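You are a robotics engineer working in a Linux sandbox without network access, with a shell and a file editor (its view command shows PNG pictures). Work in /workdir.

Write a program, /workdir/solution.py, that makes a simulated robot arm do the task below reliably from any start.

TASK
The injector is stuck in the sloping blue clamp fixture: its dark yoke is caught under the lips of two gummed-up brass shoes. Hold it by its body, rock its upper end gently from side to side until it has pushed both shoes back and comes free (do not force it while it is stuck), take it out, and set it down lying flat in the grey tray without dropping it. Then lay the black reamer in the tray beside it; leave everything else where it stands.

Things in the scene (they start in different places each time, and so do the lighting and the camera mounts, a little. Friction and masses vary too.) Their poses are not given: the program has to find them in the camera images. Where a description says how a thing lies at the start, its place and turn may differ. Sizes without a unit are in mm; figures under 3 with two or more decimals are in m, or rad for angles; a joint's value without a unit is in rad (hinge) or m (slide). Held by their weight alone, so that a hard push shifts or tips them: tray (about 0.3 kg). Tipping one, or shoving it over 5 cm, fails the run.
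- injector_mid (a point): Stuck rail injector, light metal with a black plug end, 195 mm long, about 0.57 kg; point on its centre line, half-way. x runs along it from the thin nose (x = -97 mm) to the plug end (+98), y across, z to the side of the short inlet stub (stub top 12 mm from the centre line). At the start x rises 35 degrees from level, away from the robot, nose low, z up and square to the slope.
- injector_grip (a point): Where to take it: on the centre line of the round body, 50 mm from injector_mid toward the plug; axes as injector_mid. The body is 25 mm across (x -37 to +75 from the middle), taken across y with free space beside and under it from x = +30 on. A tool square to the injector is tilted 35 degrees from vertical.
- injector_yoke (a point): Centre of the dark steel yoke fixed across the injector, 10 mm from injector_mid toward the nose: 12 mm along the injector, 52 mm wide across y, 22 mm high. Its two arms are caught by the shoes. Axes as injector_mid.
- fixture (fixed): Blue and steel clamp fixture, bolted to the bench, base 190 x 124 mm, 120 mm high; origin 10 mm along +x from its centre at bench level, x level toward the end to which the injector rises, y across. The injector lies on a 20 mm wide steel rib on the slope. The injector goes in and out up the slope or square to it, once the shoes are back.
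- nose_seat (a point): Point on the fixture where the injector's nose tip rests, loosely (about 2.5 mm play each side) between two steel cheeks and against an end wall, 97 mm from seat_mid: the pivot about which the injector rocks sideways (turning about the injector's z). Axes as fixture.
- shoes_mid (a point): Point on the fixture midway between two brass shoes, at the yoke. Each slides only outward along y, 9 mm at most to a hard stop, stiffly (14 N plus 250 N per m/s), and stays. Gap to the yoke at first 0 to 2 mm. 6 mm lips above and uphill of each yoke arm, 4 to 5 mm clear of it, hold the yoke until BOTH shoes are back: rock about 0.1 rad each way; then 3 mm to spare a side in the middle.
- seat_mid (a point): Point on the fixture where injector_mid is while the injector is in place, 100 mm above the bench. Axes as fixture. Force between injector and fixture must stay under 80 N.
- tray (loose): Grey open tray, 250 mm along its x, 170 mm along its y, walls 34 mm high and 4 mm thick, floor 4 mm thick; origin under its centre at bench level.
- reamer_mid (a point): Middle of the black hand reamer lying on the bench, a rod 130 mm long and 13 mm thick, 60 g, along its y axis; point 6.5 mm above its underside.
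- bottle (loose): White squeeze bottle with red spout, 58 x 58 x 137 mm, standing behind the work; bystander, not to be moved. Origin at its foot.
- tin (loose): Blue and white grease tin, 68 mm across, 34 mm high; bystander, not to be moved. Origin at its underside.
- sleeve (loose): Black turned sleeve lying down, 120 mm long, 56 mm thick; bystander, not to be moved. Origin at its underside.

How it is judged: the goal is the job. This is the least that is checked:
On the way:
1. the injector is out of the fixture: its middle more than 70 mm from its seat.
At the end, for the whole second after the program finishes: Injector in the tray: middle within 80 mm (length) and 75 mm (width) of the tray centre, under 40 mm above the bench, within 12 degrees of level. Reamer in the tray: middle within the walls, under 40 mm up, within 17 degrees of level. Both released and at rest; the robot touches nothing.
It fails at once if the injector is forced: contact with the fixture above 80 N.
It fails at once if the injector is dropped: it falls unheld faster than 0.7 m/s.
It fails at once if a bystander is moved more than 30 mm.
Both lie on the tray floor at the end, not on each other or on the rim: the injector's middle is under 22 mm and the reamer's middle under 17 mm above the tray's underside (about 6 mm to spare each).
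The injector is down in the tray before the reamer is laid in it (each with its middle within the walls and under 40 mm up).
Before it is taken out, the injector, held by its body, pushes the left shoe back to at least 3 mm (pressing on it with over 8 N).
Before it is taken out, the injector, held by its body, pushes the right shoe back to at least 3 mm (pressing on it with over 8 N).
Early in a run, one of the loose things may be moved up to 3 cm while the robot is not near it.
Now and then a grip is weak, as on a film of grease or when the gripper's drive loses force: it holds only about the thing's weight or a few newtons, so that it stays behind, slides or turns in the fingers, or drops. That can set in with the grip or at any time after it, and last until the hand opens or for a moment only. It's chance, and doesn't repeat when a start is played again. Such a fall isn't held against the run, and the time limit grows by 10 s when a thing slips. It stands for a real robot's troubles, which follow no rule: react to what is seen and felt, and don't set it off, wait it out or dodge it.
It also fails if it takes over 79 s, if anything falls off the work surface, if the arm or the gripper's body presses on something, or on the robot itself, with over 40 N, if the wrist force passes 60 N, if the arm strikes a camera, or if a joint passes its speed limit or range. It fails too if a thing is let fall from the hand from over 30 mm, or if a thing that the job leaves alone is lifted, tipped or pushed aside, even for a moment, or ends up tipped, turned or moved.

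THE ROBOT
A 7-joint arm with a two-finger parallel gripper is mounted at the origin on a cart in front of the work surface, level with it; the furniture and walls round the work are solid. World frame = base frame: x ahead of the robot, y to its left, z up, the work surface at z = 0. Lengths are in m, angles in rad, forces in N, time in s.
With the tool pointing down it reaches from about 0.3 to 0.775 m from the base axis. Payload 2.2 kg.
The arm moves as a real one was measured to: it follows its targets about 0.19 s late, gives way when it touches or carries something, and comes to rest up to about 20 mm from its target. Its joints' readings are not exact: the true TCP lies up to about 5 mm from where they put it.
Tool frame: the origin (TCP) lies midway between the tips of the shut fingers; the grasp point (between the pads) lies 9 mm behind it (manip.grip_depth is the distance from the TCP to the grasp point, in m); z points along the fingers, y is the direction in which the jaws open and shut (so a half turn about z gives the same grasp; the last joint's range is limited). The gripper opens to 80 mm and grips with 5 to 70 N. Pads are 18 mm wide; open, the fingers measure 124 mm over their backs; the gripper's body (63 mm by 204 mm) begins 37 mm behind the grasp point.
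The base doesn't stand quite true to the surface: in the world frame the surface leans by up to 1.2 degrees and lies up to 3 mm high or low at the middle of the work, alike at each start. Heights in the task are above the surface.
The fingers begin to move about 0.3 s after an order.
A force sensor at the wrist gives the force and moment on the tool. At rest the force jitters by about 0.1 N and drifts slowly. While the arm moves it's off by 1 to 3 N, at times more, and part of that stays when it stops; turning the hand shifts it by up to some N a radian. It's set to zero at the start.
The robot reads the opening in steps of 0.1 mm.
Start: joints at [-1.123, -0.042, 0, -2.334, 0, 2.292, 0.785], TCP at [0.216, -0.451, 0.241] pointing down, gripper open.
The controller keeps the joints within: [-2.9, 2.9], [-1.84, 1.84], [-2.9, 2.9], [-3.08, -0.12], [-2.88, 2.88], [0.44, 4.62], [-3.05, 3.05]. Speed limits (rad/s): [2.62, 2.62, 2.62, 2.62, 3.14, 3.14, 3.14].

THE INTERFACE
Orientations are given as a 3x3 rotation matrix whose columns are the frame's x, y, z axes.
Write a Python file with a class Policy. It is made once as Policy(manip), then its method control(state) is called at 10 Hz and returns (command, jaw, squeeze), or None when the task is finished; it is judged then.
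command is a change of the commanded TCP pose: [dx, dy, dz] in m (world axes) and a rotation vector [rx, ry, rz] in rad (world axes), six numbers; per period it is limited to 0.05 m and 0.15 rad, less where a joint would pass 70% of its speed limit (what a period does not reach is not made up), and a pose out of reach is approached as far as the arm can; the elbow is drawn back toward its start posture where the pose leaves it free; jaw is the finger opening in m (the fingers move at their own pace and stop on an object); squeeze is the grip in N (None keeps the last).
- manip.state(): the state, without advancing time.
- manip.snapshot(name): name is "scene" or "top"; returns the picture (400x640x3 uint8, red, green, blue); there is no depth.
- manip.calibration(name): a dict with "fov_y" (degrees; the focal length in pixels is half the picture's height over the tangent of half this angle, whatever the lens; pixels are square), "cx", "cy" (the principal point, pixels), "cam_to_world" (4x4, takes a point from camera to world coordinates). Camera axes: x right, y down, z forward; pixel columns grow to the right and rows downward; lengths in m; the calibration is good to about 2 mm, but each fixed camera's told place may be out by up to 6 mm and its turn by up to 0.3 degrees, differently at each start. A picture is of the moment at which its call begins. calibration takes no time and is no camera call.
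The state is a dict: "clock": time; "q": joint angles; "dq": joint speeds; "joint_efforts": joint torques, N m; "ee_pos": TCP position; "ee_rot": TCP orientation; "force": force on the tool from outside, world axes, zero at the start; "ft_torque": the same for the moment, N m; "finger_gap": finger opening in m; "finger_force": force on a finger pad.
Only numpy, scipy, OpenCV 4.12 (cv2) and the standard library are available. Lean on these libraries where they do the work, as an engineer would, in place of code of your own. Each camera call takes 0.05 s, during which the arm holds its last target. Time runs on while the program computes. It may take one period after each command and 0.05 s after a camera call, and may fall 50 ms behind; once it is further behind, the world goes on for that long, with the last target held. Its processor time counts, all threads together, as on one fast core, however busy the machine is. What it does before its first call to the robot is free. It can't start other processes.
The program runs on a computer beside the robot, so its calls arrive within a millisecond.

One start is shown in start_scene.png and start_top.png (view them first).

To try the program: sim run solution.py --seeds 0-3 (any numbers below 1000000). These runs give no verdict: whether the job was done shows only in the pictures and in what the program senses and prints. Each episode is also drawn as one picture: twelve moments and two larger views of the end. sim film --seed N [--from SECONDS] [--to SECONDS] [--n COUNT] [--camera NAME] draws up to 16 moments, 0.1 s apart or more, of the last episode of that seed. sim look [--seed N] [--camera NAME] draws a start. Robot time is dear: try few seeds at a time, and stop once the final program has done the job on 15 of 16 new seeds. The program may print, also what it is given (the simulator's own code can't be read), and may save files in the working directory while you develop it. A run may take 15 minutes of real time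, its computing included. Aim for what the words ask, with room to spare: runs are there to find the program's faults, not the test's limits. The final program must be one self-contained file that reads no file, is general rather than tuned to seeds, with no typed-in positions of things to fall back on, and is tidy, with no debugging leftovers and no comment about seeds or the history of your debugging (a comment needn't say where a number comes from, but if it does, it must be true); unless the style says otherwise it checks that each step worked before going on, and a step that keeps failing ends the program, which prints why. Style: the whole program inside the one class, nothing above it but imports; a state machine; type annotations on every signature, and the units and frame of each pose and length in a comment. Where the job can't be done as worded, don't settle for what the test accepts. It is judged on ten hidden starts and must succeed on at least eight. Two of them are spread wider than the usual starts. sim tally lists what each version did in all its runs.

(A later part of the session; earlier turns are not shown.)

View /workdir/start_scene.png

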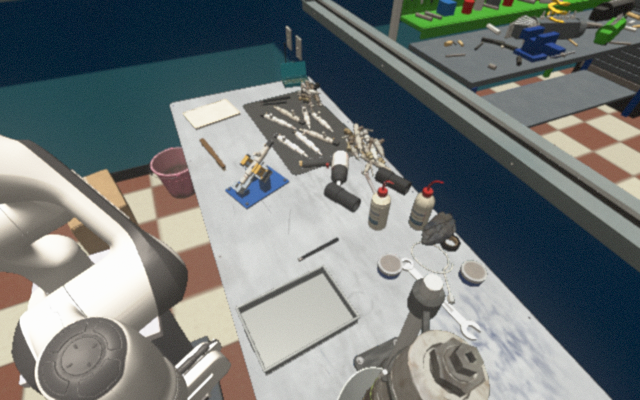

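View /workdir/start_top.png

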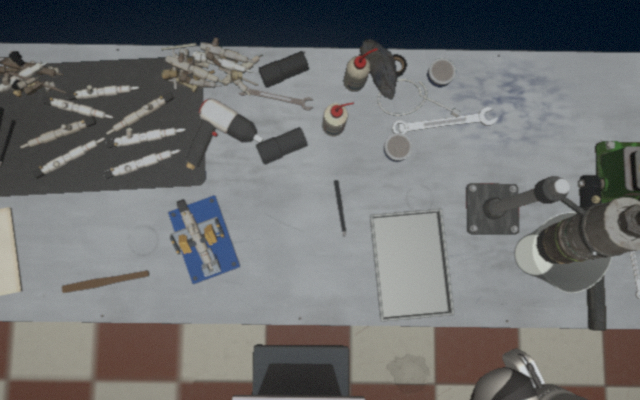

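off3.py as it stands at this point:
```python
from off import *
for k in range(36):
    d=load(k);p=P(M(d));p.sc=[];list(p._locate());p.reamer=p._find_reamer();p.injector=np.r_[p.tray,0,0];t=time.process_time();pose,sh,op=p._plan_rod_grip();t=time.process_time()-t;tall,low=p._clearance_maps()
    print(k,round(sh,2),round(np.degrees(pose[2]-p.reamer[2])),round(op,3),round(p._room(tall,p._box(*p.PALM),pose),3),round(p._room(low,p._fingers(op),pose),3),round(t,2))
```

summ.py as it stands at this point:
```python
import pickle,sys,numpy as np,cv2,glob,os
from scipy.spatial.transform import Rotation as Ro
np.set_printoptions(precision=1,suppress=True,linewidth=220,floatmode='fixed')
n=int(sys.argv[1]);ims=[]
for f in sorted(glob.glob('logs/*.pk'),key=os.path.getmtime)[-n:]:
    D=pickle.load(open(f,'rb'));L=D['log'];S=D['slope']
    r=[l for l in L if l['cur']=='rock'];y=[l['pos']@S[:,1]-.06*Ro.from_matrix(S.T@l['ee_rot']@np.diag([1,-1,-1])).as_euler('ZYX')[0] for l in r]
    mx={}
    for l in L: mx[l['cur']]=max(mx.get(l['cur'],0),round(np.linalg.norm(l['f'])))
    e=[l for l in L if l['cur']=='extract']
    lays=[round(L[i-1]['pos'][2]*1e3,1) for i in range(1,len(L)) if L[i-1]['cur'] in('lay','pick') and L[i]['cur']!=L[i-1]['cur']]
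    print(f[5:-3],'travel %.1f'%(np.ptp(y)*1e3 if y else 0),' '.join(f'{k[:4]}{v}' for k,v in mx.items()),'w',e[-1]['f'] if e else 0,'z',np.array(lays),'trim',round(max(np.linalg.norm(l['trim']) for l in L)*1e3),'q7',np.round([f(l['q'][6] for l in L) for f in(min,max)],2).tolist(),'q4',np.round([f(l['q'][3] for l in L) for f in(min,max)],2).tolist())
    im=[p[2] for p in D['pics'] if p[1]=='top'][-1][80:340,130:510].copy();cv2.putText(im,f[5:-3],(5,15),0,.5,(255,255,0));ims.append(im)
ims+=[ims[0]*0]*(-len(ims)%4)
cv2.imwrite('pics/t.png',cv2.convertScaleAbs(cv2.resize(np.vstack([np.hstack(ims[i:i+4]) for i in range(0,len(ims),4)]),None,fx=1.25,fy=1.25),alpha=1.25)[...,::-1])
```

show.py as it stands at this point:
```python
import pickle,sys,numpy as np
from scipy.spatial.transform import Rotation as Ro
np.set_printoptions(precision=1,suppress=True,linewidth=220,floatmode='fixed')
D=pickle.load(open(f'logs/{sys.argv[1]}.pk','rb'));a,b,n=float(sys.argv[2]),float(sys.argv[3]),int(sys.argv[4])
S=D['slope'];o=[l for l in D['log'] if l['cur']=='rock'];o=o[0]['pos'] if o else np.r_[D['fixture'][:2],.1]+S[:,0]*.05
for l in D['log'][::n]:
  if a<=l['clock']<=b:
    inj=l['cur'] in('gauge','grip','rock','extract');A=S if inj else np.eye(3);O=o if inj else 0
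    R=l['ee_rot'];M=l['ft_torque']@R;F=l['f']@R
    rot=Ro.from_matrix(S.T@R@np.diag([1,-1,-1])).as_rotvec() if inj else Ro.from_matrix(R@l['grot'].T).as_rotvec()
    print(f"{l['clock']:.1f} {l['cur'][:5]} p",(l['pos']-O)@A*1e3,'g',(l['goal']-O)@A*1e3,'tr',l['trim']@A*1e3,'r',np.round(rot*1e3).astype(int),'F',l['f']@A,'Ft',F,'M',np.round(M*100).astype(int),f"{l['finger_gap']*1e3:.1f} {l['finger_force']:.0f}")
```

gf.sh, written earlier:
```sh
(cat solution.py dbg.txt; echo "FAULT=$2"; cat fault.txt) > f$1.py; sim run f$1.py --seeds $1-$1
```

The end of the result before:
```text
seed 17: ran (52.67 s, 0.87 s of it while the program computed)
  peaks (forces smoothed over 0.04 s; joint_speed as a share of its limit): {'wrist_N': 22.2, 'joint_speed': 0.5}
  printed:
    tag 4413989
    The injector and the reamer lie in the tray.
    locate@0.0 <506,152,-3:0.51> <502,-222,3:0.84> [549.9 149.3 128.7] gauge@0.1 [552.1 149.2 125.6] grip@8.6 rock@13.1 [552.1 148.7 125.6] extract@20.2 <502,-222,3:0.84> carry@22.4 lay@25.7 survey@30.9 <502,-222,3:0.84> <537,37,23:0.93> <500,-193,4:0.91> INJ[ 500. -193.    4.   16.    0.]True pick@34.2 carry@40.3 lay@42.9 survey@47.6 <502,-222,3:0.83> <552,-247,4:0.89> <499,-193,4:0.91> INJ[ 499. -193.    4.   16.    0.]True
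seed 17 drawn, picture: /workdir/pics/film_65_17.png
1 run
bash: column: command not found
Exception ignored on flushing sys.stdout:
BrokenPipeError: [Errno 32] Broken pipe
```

```bash
cd /workdir; OMP_NUM_THREADS=1 python3 off3.py | paste - - -; sed -i "s/        r=super().control(st)\n        if r is None: return r//" fault.txt; python3 - <<'E'
s=open('/workdir/fault.txt').read()
s=s.replace("        r=super().control(st)\n","        if FAULT[0]=='extract': st=dict(st,finger_force=70.)\n        r=super().control(st)\n")
open('/workdir/fault.txt','w').write(s)
E
f(){ sh gf.sh "$@" | grep -v "^1 run\|printed"; }; f 12 "('extract','injector',0,5,99)"; f 13 "('carry','injector',0.1,'drop',0.4)"; f 14 "('rock','injector',1.5,5,99)"; f 15 "('carry','reamer',2.0,'drop',0.4)"; python3 summ.py 5
```

View /workdir/pics/t.png

```text
0 0.0 0 0.057 0.048 0.034 0.19	1 0.0 0 0.057 0.068 0.038 0.18	2 0.0 0 0.057 0.083 0.102 0.19
3 0.0 0 0.057 0.057 0.04 0.14	4 0.01 0 0.057 0.022 0.032 0.13	5 0.04 -36 0.073 0.028 0.038 0.21
6 0.0 0 0.057 0.047 0.036 0.17	7 0.0 0 0.057 0.048 0.091 0.21	8 0.0 0 0.057 0.078 0.109 0.18
9 0.0 0 0.057 0.11 0.015 0.22	10 0.01 36 0.073 0.032 0.006 0.2	11 0.0 0 0.057 0.034 0.049 0.19
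12 0.0 0 0.057 0.087 0.127 0.2	13 0.0 0 0.057 0.091 0.078 0.16	14 0.0 0 0.057 0.05 0.053 0.15
15 0.04 0 0.057 0.024 0.012 0.13	16 0.0 0 0.057 0.032 0.07 0.17	17 0.0 0 0.057 0.059 0.074 0.16
18 0.0 0 0.057 0.025 0.025 0.17	19 0.03 0 0.057 0.025 0.018 0.17	20 0.0 0 0.057 0.066 0.033 0.17
21 0.0 0 0.057 0.036 0.032 0.18	22 0.0 0 0.057 0.069 0.006 0.18	23 0.0 0 0.057 0.015 0.014 0.21
24 0.0 0 0.057 0.031 0.025 0.21	25 0.01 0 0.057 0.03 0.065 0.17	26 -0.04 156 0.066 0.024 0.033 0.19
27 -0.04 24 0.066 0.02 0.045 0.2	28 0.02 0 0.057 0.021 0.051 0.22	29 -0.03 -12 0.061 0.025 0.058 0.19
30 -0.02 0 0.057 0.022 0.07 0.19	31 0.0 0 0.057 0.074 0.094 0.16	32 0.0 0 0.057 0.072 0.006 0.19
33 0.04 0 0.057 0.026 0.06 0.21	34 0.0 0 0.057 0.066 0.092 0.16	35 -0.01 0 0.057 0.022 0.037 0.19
seed 12: ran (60.4 s, 0.9 s of it while the program computed)
  peaks (forces smoothed over 0.04 s; joint_speed as a share of its limit): {'wrist_N': 21.86, 'joint_speed': 0.5}
    tag 4253579
    21.8 s, extract: the injector turned in the fingers
    The injector and the reamer lie in the tray.
    locate@0.0 <549,162,10:0.54> <528,-178,3:0.84> [588.5 163.6 128.7] gauge@0.1 [589.5 163.8 127.2] grip@7.7 rock@12.2 [589.3 164.6 127.2] extract@19.6 grip@25.0 rock@27.7 [589.3 164.6 127.2] extract@28.1 <548,-169,3:0.85> carry@30.3 lay@33.5 survey@38.7 <548,-169,3:0.85> <584,-12,-34:0.92> <545,-141,3:0.92> INJ[ 545. -141.    3.   16.    0.]True pick@41.9 carry@48.8 lay@51.1 survey@55.5 <548,-169,3:0.84> <509,-200,2:0.93> <545,-141,3:0.92> INJ[ 545. -141.    3.   16.    0.]True
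seed 12 drawn, picture: /workdir/pics/film_66_12.png
seed 13: ran (63.32 s, 2.92 s of it while the program computed)
  peaks (forces smoothed over 0.04 s; joint_speed as a share of its limit): {'wrist_N': 24.57, 'joint_speed': 0.56}
    tag 4452954
    23.2 s, carry: the injector slipped out of the fingers
    35.1 s, grip: the hand met 15 N on its way
    46.2 s, grip: the hand met 18 N on its way
    58.3 s, grip: the hand met 28 N on its way
    Giving up at 'gauge' with the injector: the hand met 28 N on its way.
    locate@0.0 <545,207,15:0.56> <504,-188,7:0.84> [580.3 215.4 128.7] gauge@0.1 [579.6 215.2 129.8] grip@7.5 rock@12.0 [579.7 214.7 129.8] extract@19.5 <504,-189,7:0.84> carry@21.8 survey@24.1 <504,-189,7:0.84> <550,-63,18:0.92> <562,213,-184:0.61> <487,221,-14:0.84> <481,216,10:0.70> INJ[488. 228. -14.  67.  38.]False gauge@26.2 [502.7 224.   71.7] grip@33.4 survey@36.4 <504,-189,7:0.84> <550,-63,18:0.92> <562,213,176:0.61> <487,221,-14:0.84> <481,216,10:0.70> INJ[487. 227. -14.  67.  38.]False gauge@38.0 [507.9 222.4  96.9] grip@44.2 survey@47.6 <504,-189,7:0.84> <550,-63,18:0.91> <562,213,-184:0.60> <487,221,-14:0.83> <481,216,10:0.70> INJ[487. 228. -14.  67.  38.]False gauge@49.4 [502.5 223.9  71.5] grip@56.6 survey@59.6 <504,-189,7:0.84> <550,-63,18:0.91> <562,213,-184:0.60> <487,221,-14:0.84> <482,215,10:0.69> INJ[488. 228. -14.  67.  38.]False
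seed 13 drawn, picture: /workdir/pics/film_67_13.png
seed 14: ran (58.14 s, 0.84 s of it while the program computed)
  peaks (forces smoothed over 0.04 s; joint_speed as a share of its limit): {'wrist_N': 22.26, 'joint_speed': 0.53}
    tag 4204414
    13.6 s, rock: the grip gave way
    The injector and the reamer lie in the tray.
    locate@0.0 <462,-162,-0:0.52> <503,238,7:0.80> [ 503.2 -163.5  128.7] gauge@0.1 [ 506.1 -163.5  124.5] grip@7.5 rock@12.0 grip@15.9 rock@18.8 [ 506.1 -168.3  124.5] extract@25.8 <503,233,7:0.80> carry@28.0 lay@31.7 survey@36.8 <503,233,7:0.80> <552,62,79:0.93> <502,208,7:0.90> INJ[502. 208.   7.  16.   0.]True pick@39.3 carry@46.7 lay@50.0 survey@54.2 <503,234,6:0.79> <505,268,7:0.94> <502,209,7:0.90> INJ[502. 209.   7.  16.   0.]True
seed 14 drawn, picture: /workdir/pics/film_68_14.png
seed 15: ran (49.48 s, 0.78 s of it while the program computed)
  peaks (forces smoothed over 0.04 s; joint_speed as a share of its limit): {'wrist_N': 23.01, 'joint_speed': 0.42}
    tag 4244686
    43.6 s, lay: the reamer slipped out of the fingers
    The injector and the reamer lie in the tray.
    locate@0.0 <474,212,-26:0.56> <583,-199,14:0.65> [509.6 189.7 128.7] gauge@0.1 [511.2 189.  126.2] grip@7.7 rock@11.3 [512.1 190.9 126.2] extract@18.0 <572,-220,14:0.69> carry@20.2 lay@23.7 survey@28.6 <572,-220,14:0.69> <538,58,18:0.92> <563,-192,13:0.87> INJ[ 563. -192.   13.   16.    0.]True pick@32.0 carry@38.6 lay@41.3 survey@44.5 <572,-220,14:0.69> <586,-256,34:0.88> <563,-192,13:0.87> INJ[ 563. -192.   13.   16.    0.]True
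seed 15 drawn, picture: /workdir/pics/film_69_15.png
4413989 travel 21.8 loca0 gaug4 grip1 rock22 extr6 carr7 lay15 surv3 pick4 w [ 0.0  0.2 -5.1] z [14.6 19.8 22.7] trim 15 q7 [0.3, 1.9] q4 [-2.85, -1.84]
4253579 travel 22.7 loca0 gaug4 grip3 rock22 extr6 carr8 lay6 surv4 pick7 w [-0.2  0.2 -6.0] z [14.3 11.0 12.5] trim 18 q7 [0.35, 1.35] q4 [-2.85, -1.75]
4452954 travel 23.9 loca0 gaug7 grip28 rock22 extr6 carr6 surv3 w [ 0.1 -0.2 -5.8] z [] trim 18 q7 [0.77, 2.55] q4 [-2.87, -1.63]
4204414 travel 43.7 loca0 gaug4 grip5 rock22 extr6 carr7 lay7 surv8 pick8 w [-0.1  0.3 -5.8] z [15.7  9.8 12.9] trim 17 q7 [-0.54, 1.4] q4 [-2.85, -1.85]
4244686 travel 22.9 loca0 gaug3 grip2 rock23 extr7 carr8 lay6 surv3 pick9 w [-0.4 -0.3 -5.8] z [15.4 10.5 41.4] trim 18 q7 [0.11, 2.34] q4 [-2.85, -1.56]
```

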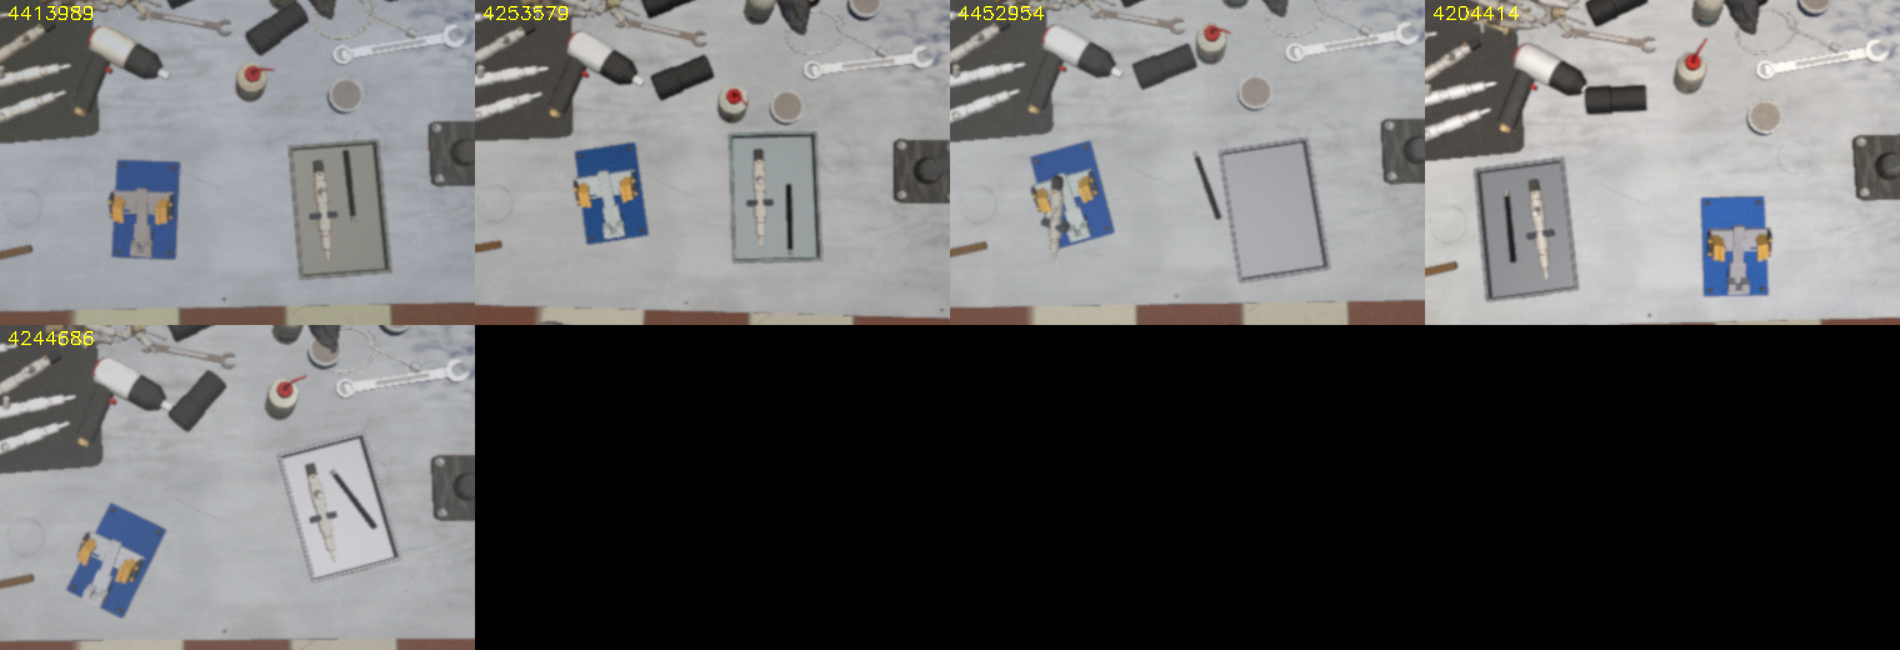

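```bash
cd /workdir; python3 show.py 4413989 38.4 41 2 | cut -c1-180;python3 show.py 4413989 44.6 47.6 2 | cut -c1-180; python3 -c "
import pickle,numpy as np
D=pickle.load(open('logs/4413989.pk','rb'));l=[l for l in D['log'] if l['cur']=='pick'][-1];print(D['fixture'],l['pos'],np.degrees(np.arctan2(l['ee_rot'][1,0],l['ee_rot'][0,0])))"; sim film --seed 17 --from 39.2 --to 40.4 --n 4; python3 show.py 4204414 53.4 55.4 1 | cut -c1-180
```

View /workdir/pics/part_7_17.png

```text
38.6 pick p [575.6  52.5  28.4] g [574.3  52.2  22.6] tr [ 5.3  0.0 -1.0] r [ 2  7 -5] F [-0.3 -0.5 -0.2] Ft [-0.2  0.5  0.2] M [3 2 0] 65.1 0
38.8 pick p [575.5  52.4  25.5] g [574.3  52.2  19.8] tr [ 4.7 -0.1 -1.7] r [ 1  4 -3] F [ 0.3 -0.7 -0.2] Ft [0.4 0.6 0.2] M [2 0 1] 65.1 0
39.0 pick p [574.9  52.2  21.3] g [574.3  52.2  17.0] tr [ 4.5 -0.1 -1.7] r [ 1  3 -2] F [ 0.0 -0.4 -0.2] Ft [0.1 0.4 0.2] M [ 3 -1  1] 65.1 0
39.2 pick p [574.7  52.2  19.2] g [574.3  52.2  24.2] tr [ 4.5 -0.0 -1.6] r [1 2 1] F [-1.8 -0.7  3.2] Ft [-1.6  1.1 -3.2] M [ -6 -40  -6] 65.1 1
39.4 pick p [574.8  52.2  19.2] g [574.3  52.2  24.2] tr [ 4.5 -0.0 -1.6] r [1 1 2] F [-1.5 -0.6  1.8] Ft [-1.4  0.9 -1.8] M [ -4 -36  -6] 65.1 1
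39.6 pick p [575.2  52.5  19.5] g [574.3  52.2  24.2] tr [ 4.5 -0.0 -1.6] r [0 0 3] F [ 0.1 -0.7 -0.5] Ft [0.2 0.7 0.5] M [2 0 0] 59.0 0
39.8 pick p [575.6  52.3  19.7] g [574.3  52.2  24.2] tr [ 4.5 -0.0 -1.6] r [0 0 3] F [ 0.0 -0.1 -0.1] Ft [0.1 0.1 0.1] M [ 2 -1  0] 39.4 0
40.0 pick p [575.6  51.8  19.7] g [574.3  52.2  24.2] tr [ 4.5 -0.0 -1.6] r [-1  0  2] F [-0.1 -0.4 -0.2] Ft [-0.0  0.4  0.2] M [0 0 0] 19.5 0
40.2 pick p [575.7  52.0  19.8] g [574.3  52.2  24.2] tr [ 4.5 -0.0 -1.6] r [-1  0  3] F [ 0.0 -0.4 -0.6] Ft [0.1 0.3 0.6] M [ 1 -2  0] 10.0 30
40.4 carry p [575.7  52.1  19.8] g [574.3  52.2  44.7] tr [ 4.5 -0.0 -1.6] r [-1 -1  3] F [ 0.1 -0.5 -0.4] Ft [0.2 0.5 0.4] M [ 2 -2  0] 10.0 30
40.6 carry p [578.0  52.3  23.5] g [574.3  52.2  96.8] tr [ 4.5 -0.0 -1.6] r [-1 -7  3] F [-0.8 -1.2 -2.4] Ft [-0.5  1.3  2.4] M [ 0 -6  2] 10.0 30
40.8 carry p [585.5  52.7  54.3] g [574.3  52.2 156.0] tr [ 4.5 -0.0 -1.6] r [ -1 -19   3] F [-0.6 -0.5 -2.5] Ft [-0.5  0.6  2.5] M [ 2 -3  1] 10.0 30
41.0 carry p [590.4  52.7 116.8] g [574.3  52.2 194.7] tr [ 4.5 -0.0 -1.6] r [ -4 -19   3] F [-0.1 -0.5 -0.1] Ft [0.1 0.5 0.1] M [3 2 1] 10.0 30
44.8 lay p [ 579.7 -246.1   49.1] g [ 583.9 -249.8   29.0] tr [2.9 1.3 2.9] r [ 4 20 10] F [ 0.1 -0.2 -0.8] Ft [0.1 0.2 0.8] M [0 2 1] 10.0 30
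45.0 lay p [ 579.6 -246.1   33.2] g [ 583.9 -249.8   29.0] tr [ 5.6 -1.1  0.7] r [ 6 21 10] F [ 0.5 -0.6 -1.3] Ft [0.5 0.6 1.3] M [2 2 1] 10.0 30
45.2 lay p [ 582.2 -247.8   29.1] g [ 583.9 -249.8   27.2] tr [ 6.0 -1.7  1.5] r [ 5 16  8] F [-0.2 -0.7 -1.3] Ft [-0.2  0.7  1.3] M [-1  4  1] 10.0 30
45.4 lay p [ 584.2 -249.6   30.0] g [ 583.9 -249.8   23.6] tr [ 5.9 -1.7  0.7] r [ 4 10  6] F [-0.1 -0.8 -0.8] Ft [-0.1  0.8  0.8] M [-1  2  1] 10.0 30
45.6 lay p [ 584.5 -250.0   27.7] g [ 583.9 -249.8   20.0] tr [ 5.6 -1.6 -0.5] r [3 5 5] F [ 0.1 -0.3 -0.9] Ft [0.1 0.3 0.9] M [1 0 0] 10.0 30
45.8 lay p [ 584.1 -249.7   22.6] g [ 583.9 -249.8   22.6] tr [ 5.5 -1.6 -0.7] r [3 3 5] F [-5.2  2.1 14.4] Ft [ -5.1  -2.4 -14.3] M [  71 -114    4] 10.0 30
46.0 lay p [ 584.6 -249.8   22.7] g [ 583.9 -249.8   22.6] tr [ 5.5 -1.6 -0.7] r [3 1 5] F [-0.2 -0.4 -0.0] Ft [-0.2  0.4  0.0] M [ 5 -4  0] 10.5 15
46.2 lay p [ 584.6 -249.8   22.7] g [ 583.9 -249.8   22.6] tr [ 5.5 -1.6 -0.7] r [4 1 4] F [-0.2 -0.7  0.2] Ft [-0.2  0.6 -0.2] M [ 1 -6  0] 10.5 15
46.4 lay p [ 584.6 -249.8   22.7] g [ 583.9 -249.8   19.0] tr [ 5.5 -1.6 -0.7] r [4 1 4] F [ 0.0 -0.6  0.1] Ft [-0.0  0.6 -0.1] M [ 1 -6 -1] 10.5 15
46.6 lay p [ 584.5 -249.8   22.6] g [ 583.9 -249.8   15.4] tr [ 5.5 -1.6 -0.7] r [5 0 3] F [-0.5 -0.2  2.0] Ft [-0.5  0.2 -2.0] M [  5 -16   0] 10.5 15
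46.8 lay p [ 584.6 -249.9   22.5] g [ 583.9 -249.8   11.8] tr [ 5.5 -1.6 -0.7] r [ 6 -1  3] F [-1.4 -0.1  4.0] Ft [-1.4  0.0 -4.0] M [ 10 -30   0] 10.5 15
47.0 lay p [ 584.8 -250.0   22.4] g [ 583.9 -249.8    8.2] tr [ 5.5 -1.6 -0.7] r [ 6 -2  3] F [-1.7  0.1  6.0] Ft [-1.7 -0.2 -6.0] M [ 17 -43   1] 10.5 15
47.2 lay p [ 585.0 -250.1   22.4] g [ 583.9 -249.8   22.4] tr [ 5.5 -1.6 -0.7] r [ 6 -3  2] F [-2.0  0.3  7.0] Ft [-2.0 -0.5 -7.0] M [ 19 -52   0] 10.5 15
47.4 lay p [ 585.3 -250.2   22.7] g [ 583.9 -249.8   22.4] tr [ 5.5 -1.6 -0.7] r [ 6 -4  2] F [-0.3 -0.7  0.3] Ft [-0.3  0.7 -0.3] M [-3 -8  1] 10.5 15
47.6 surve p [ 585.5 -249.8   22.7] g [ 583.9 -249.8   27.8] tr [ 5.5 -1.6 -0.7] r [ 7 -4  2] F [-0.1 -0.4 -0.1] Ft [-0.1  0.4  0.1] M [ 1 -2  0] 24.9 0
[ 0.50902959  0.15114329 -0.05760538] [0.57569686 0.05201253 0.0197971 ] -12.841637613646531
picture: /workdir/pics/part_7_17.png
53.4 lay p [508.9 266.0  13.6] g [509.2 266.3   7.4] tr [ 4.6  4.0 -0.6] r [-1  2  0] F [ 0.3 -0.0  0.7] Ft [ 0.3  0.1 -0.7] M [ -1 -10  -1] 11.0 10
53.5 lay p [509.1 266.0  13.1] g [509.2 266.3   5.6] tr [ 4.6  4.0 -1.3] r [0 1 0] F [0.1 0.1 1.0] Ft [ 0.1 -0.1 -1.0] M [-2 -8 -1] 11.0 10
53.6 lay p [509.7 266.3  12.8] g [509.2 266.3   3.8] tr [ 4.4  4.0 -2.3] r [ 1 -1  0] F [-0.2 -0.1  3.0] Ft [-0.2  0.1 -3.0] M [  0 -15   0] 11.0 10
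53.7 lay p [510.4 266.8  12.8] g [509.2 266.3  12.8] tr [ 4.4  4.0 -2.3] r [ 2 -3  0] F [-0.0 -0.1  4.2] Ft [-0.0  0.1 -4.2] M [  1 -13   0] 11.0 10
53.8 lay p [511.0 267.3  12.8] g [509.2 266.3  12.8] tr [ 4.4  4.0 -2.3] r [ 3 -6  0] F [0.4 0.4 4.1] Ft [ 0.4 -0.4 -4.1] M [ 2 -7  0] 11.0 9
53.9 lay p [511.2 267.5  12.9] g [509.2 266.3  12.8] tr [ 4.4  4.0 -2.3] r [ 3 -6  0] F [0.6 0.2 1.3] Ft [ 0.6 -0.2 -1.3] M [ 2 -3  0] 11.0 9
54.0 lay p [511.2 267.5  12.9] g [509.2 266.3  12.8] tr [ 4.4  4.0 -2.3] r [ 3 -6  0] F [0.7 0.3 1.2] Ft [ 0.7 -0.2 -1.2] M [ 4 -3  0] 11.0 10
54.1 lay p [511.4 267.0  12.9] g [509.2 266.3  12.8] tr [ 4.4  4.0 -2.3] r [ 2 -6  0] F [ 0.1 -1.0  2.3] Ft [-0.0  1.0 -2.4] M [-24  -9  -1] 17.1 1
54.2 surve p [512.3 265.4  12.9] g [509.2 266.3  17.4] tr [ 4.4  4.0 -2.3] r [ 1 -7 -2] F [-3.4 -2.5  6.5] Ft [-3.6  2.1 -6.5] M [-35 -91 -10] 25.2 3
54.3 surve p [512.6 264.8  12.9] g [509.2 266.3  30.7] tr [ 4.4  4.0 -2.3] r [ 0 -7 -3] F [-2.9 -3.1  6.5] Ft [-3.2  2.7 -6.5] M [-52 -89  -9] 26.7 3
54.4 surve p [512.7 264.8  13.1] g [509.2 266.3  51.4] tr [ 4.4  4.0 -2.3] r [ 0 -8 -3] F [-0.6 -1.4  1.8] Ft [-0.8  1.3 -1.8] M [-28 -36  -3] 27.0 1
54.5 surve p [513.6 266.0  14.6] g [509.2 266.3  77.5] tr [ 4.4  4.0 -2.3] r [  2 -11  -2] F [ 0.2  0.0 -0.9] Ft [0.2 0.0 0.9] M [ 2 -8  1] 27.0 0
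54.6 surve p [516.1 268.7  22.1] g [509.2 266.3 106.4] tr [ 4.4  4.0 -2.3] r [  6 -19   0] F [-0.4  0.6 -1.2] Ft [-0.3 -0.6  1.2] M [ 5 -4  0] 27.0 0
54.7 surve p [518.9 271.0  38.4] g [509.2 266.3 135.3] tr [ 4.4  4.0 -2.3] r [  7 -21   1] F [ 0.5  0.7 -4.2] Ft [ 0.5 -0.6  4.2] M [ 4 -5 -1] 27.0 0
54.8 surve p [522.0 272.9  63.8] g [509.2 266.3 161.4] tr [ 4.4  4.0 -2.3] r [  7 -21   2] F [-0.8  0.0 -1.4] Ft [-0.8 -0.1  1.3] M [ 4 -3  0] 27.0 0
54.9 surve p [524.6 274.1  95.2] g [509.2 266.3 182.1] tr [ 4.4  4.0 -2.3] r [  7 -21   1] F [ 1.1 -0.1 -0.3] Ft [1.1 0.2 0.3] M [ 3 -2  0] 27.0 0
55.0 surve p [525.5 274.6 127.9] g [509.2 266.3 195.4] tr [ 4.4  4.0 -2.3] r [  7 -22   1] F [0.7 1.7 0.2] Ft [ 0.9 -1.7 -0.1] M [ 3 -3  1] 27.0 0
55.1 surve p [525.0 274.2 157.4] g [509.2 266.3 200.0] tr [ 4.4  4.0 -2.3] r [  8 -23   1] F [ 1.5 -0.3  0.6] Ft [ 1.5  0.5 -0.6] M [ 1 -4  0] 27.0 0
55.2 surve p [523.7 273.5 180.1] g [503.6 264.7 200.2] tr [ 4.4  4.0 -2.3] r [  9 -26   3] F [-0.4  1.1  0.9] Ft [-0.2 -1.1 -0.9] M [ 1 -7  1] 27.0 0
55.3 surve p [522.7 273.0 194.0] g [487.3 260.0 201.0] tr [-1.0  1.3 -1.7] r [ 10 -28  11] F [ 0.3 -0.1  0.1] Ft [ 0.3  0.1 -0.1] M [ 2 -6  1] 27.0 0
55.4 surve p [520.8 272.2 198.4] g [462.0 252.7 202.1] tr [-1.0  1.3 -1.7] r [ 10 -29  24] F [1.5 0.9 0.8] Ft [ 1.6 -0.7 -0.7] M [ 5  6 -1] 27.0 0
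```

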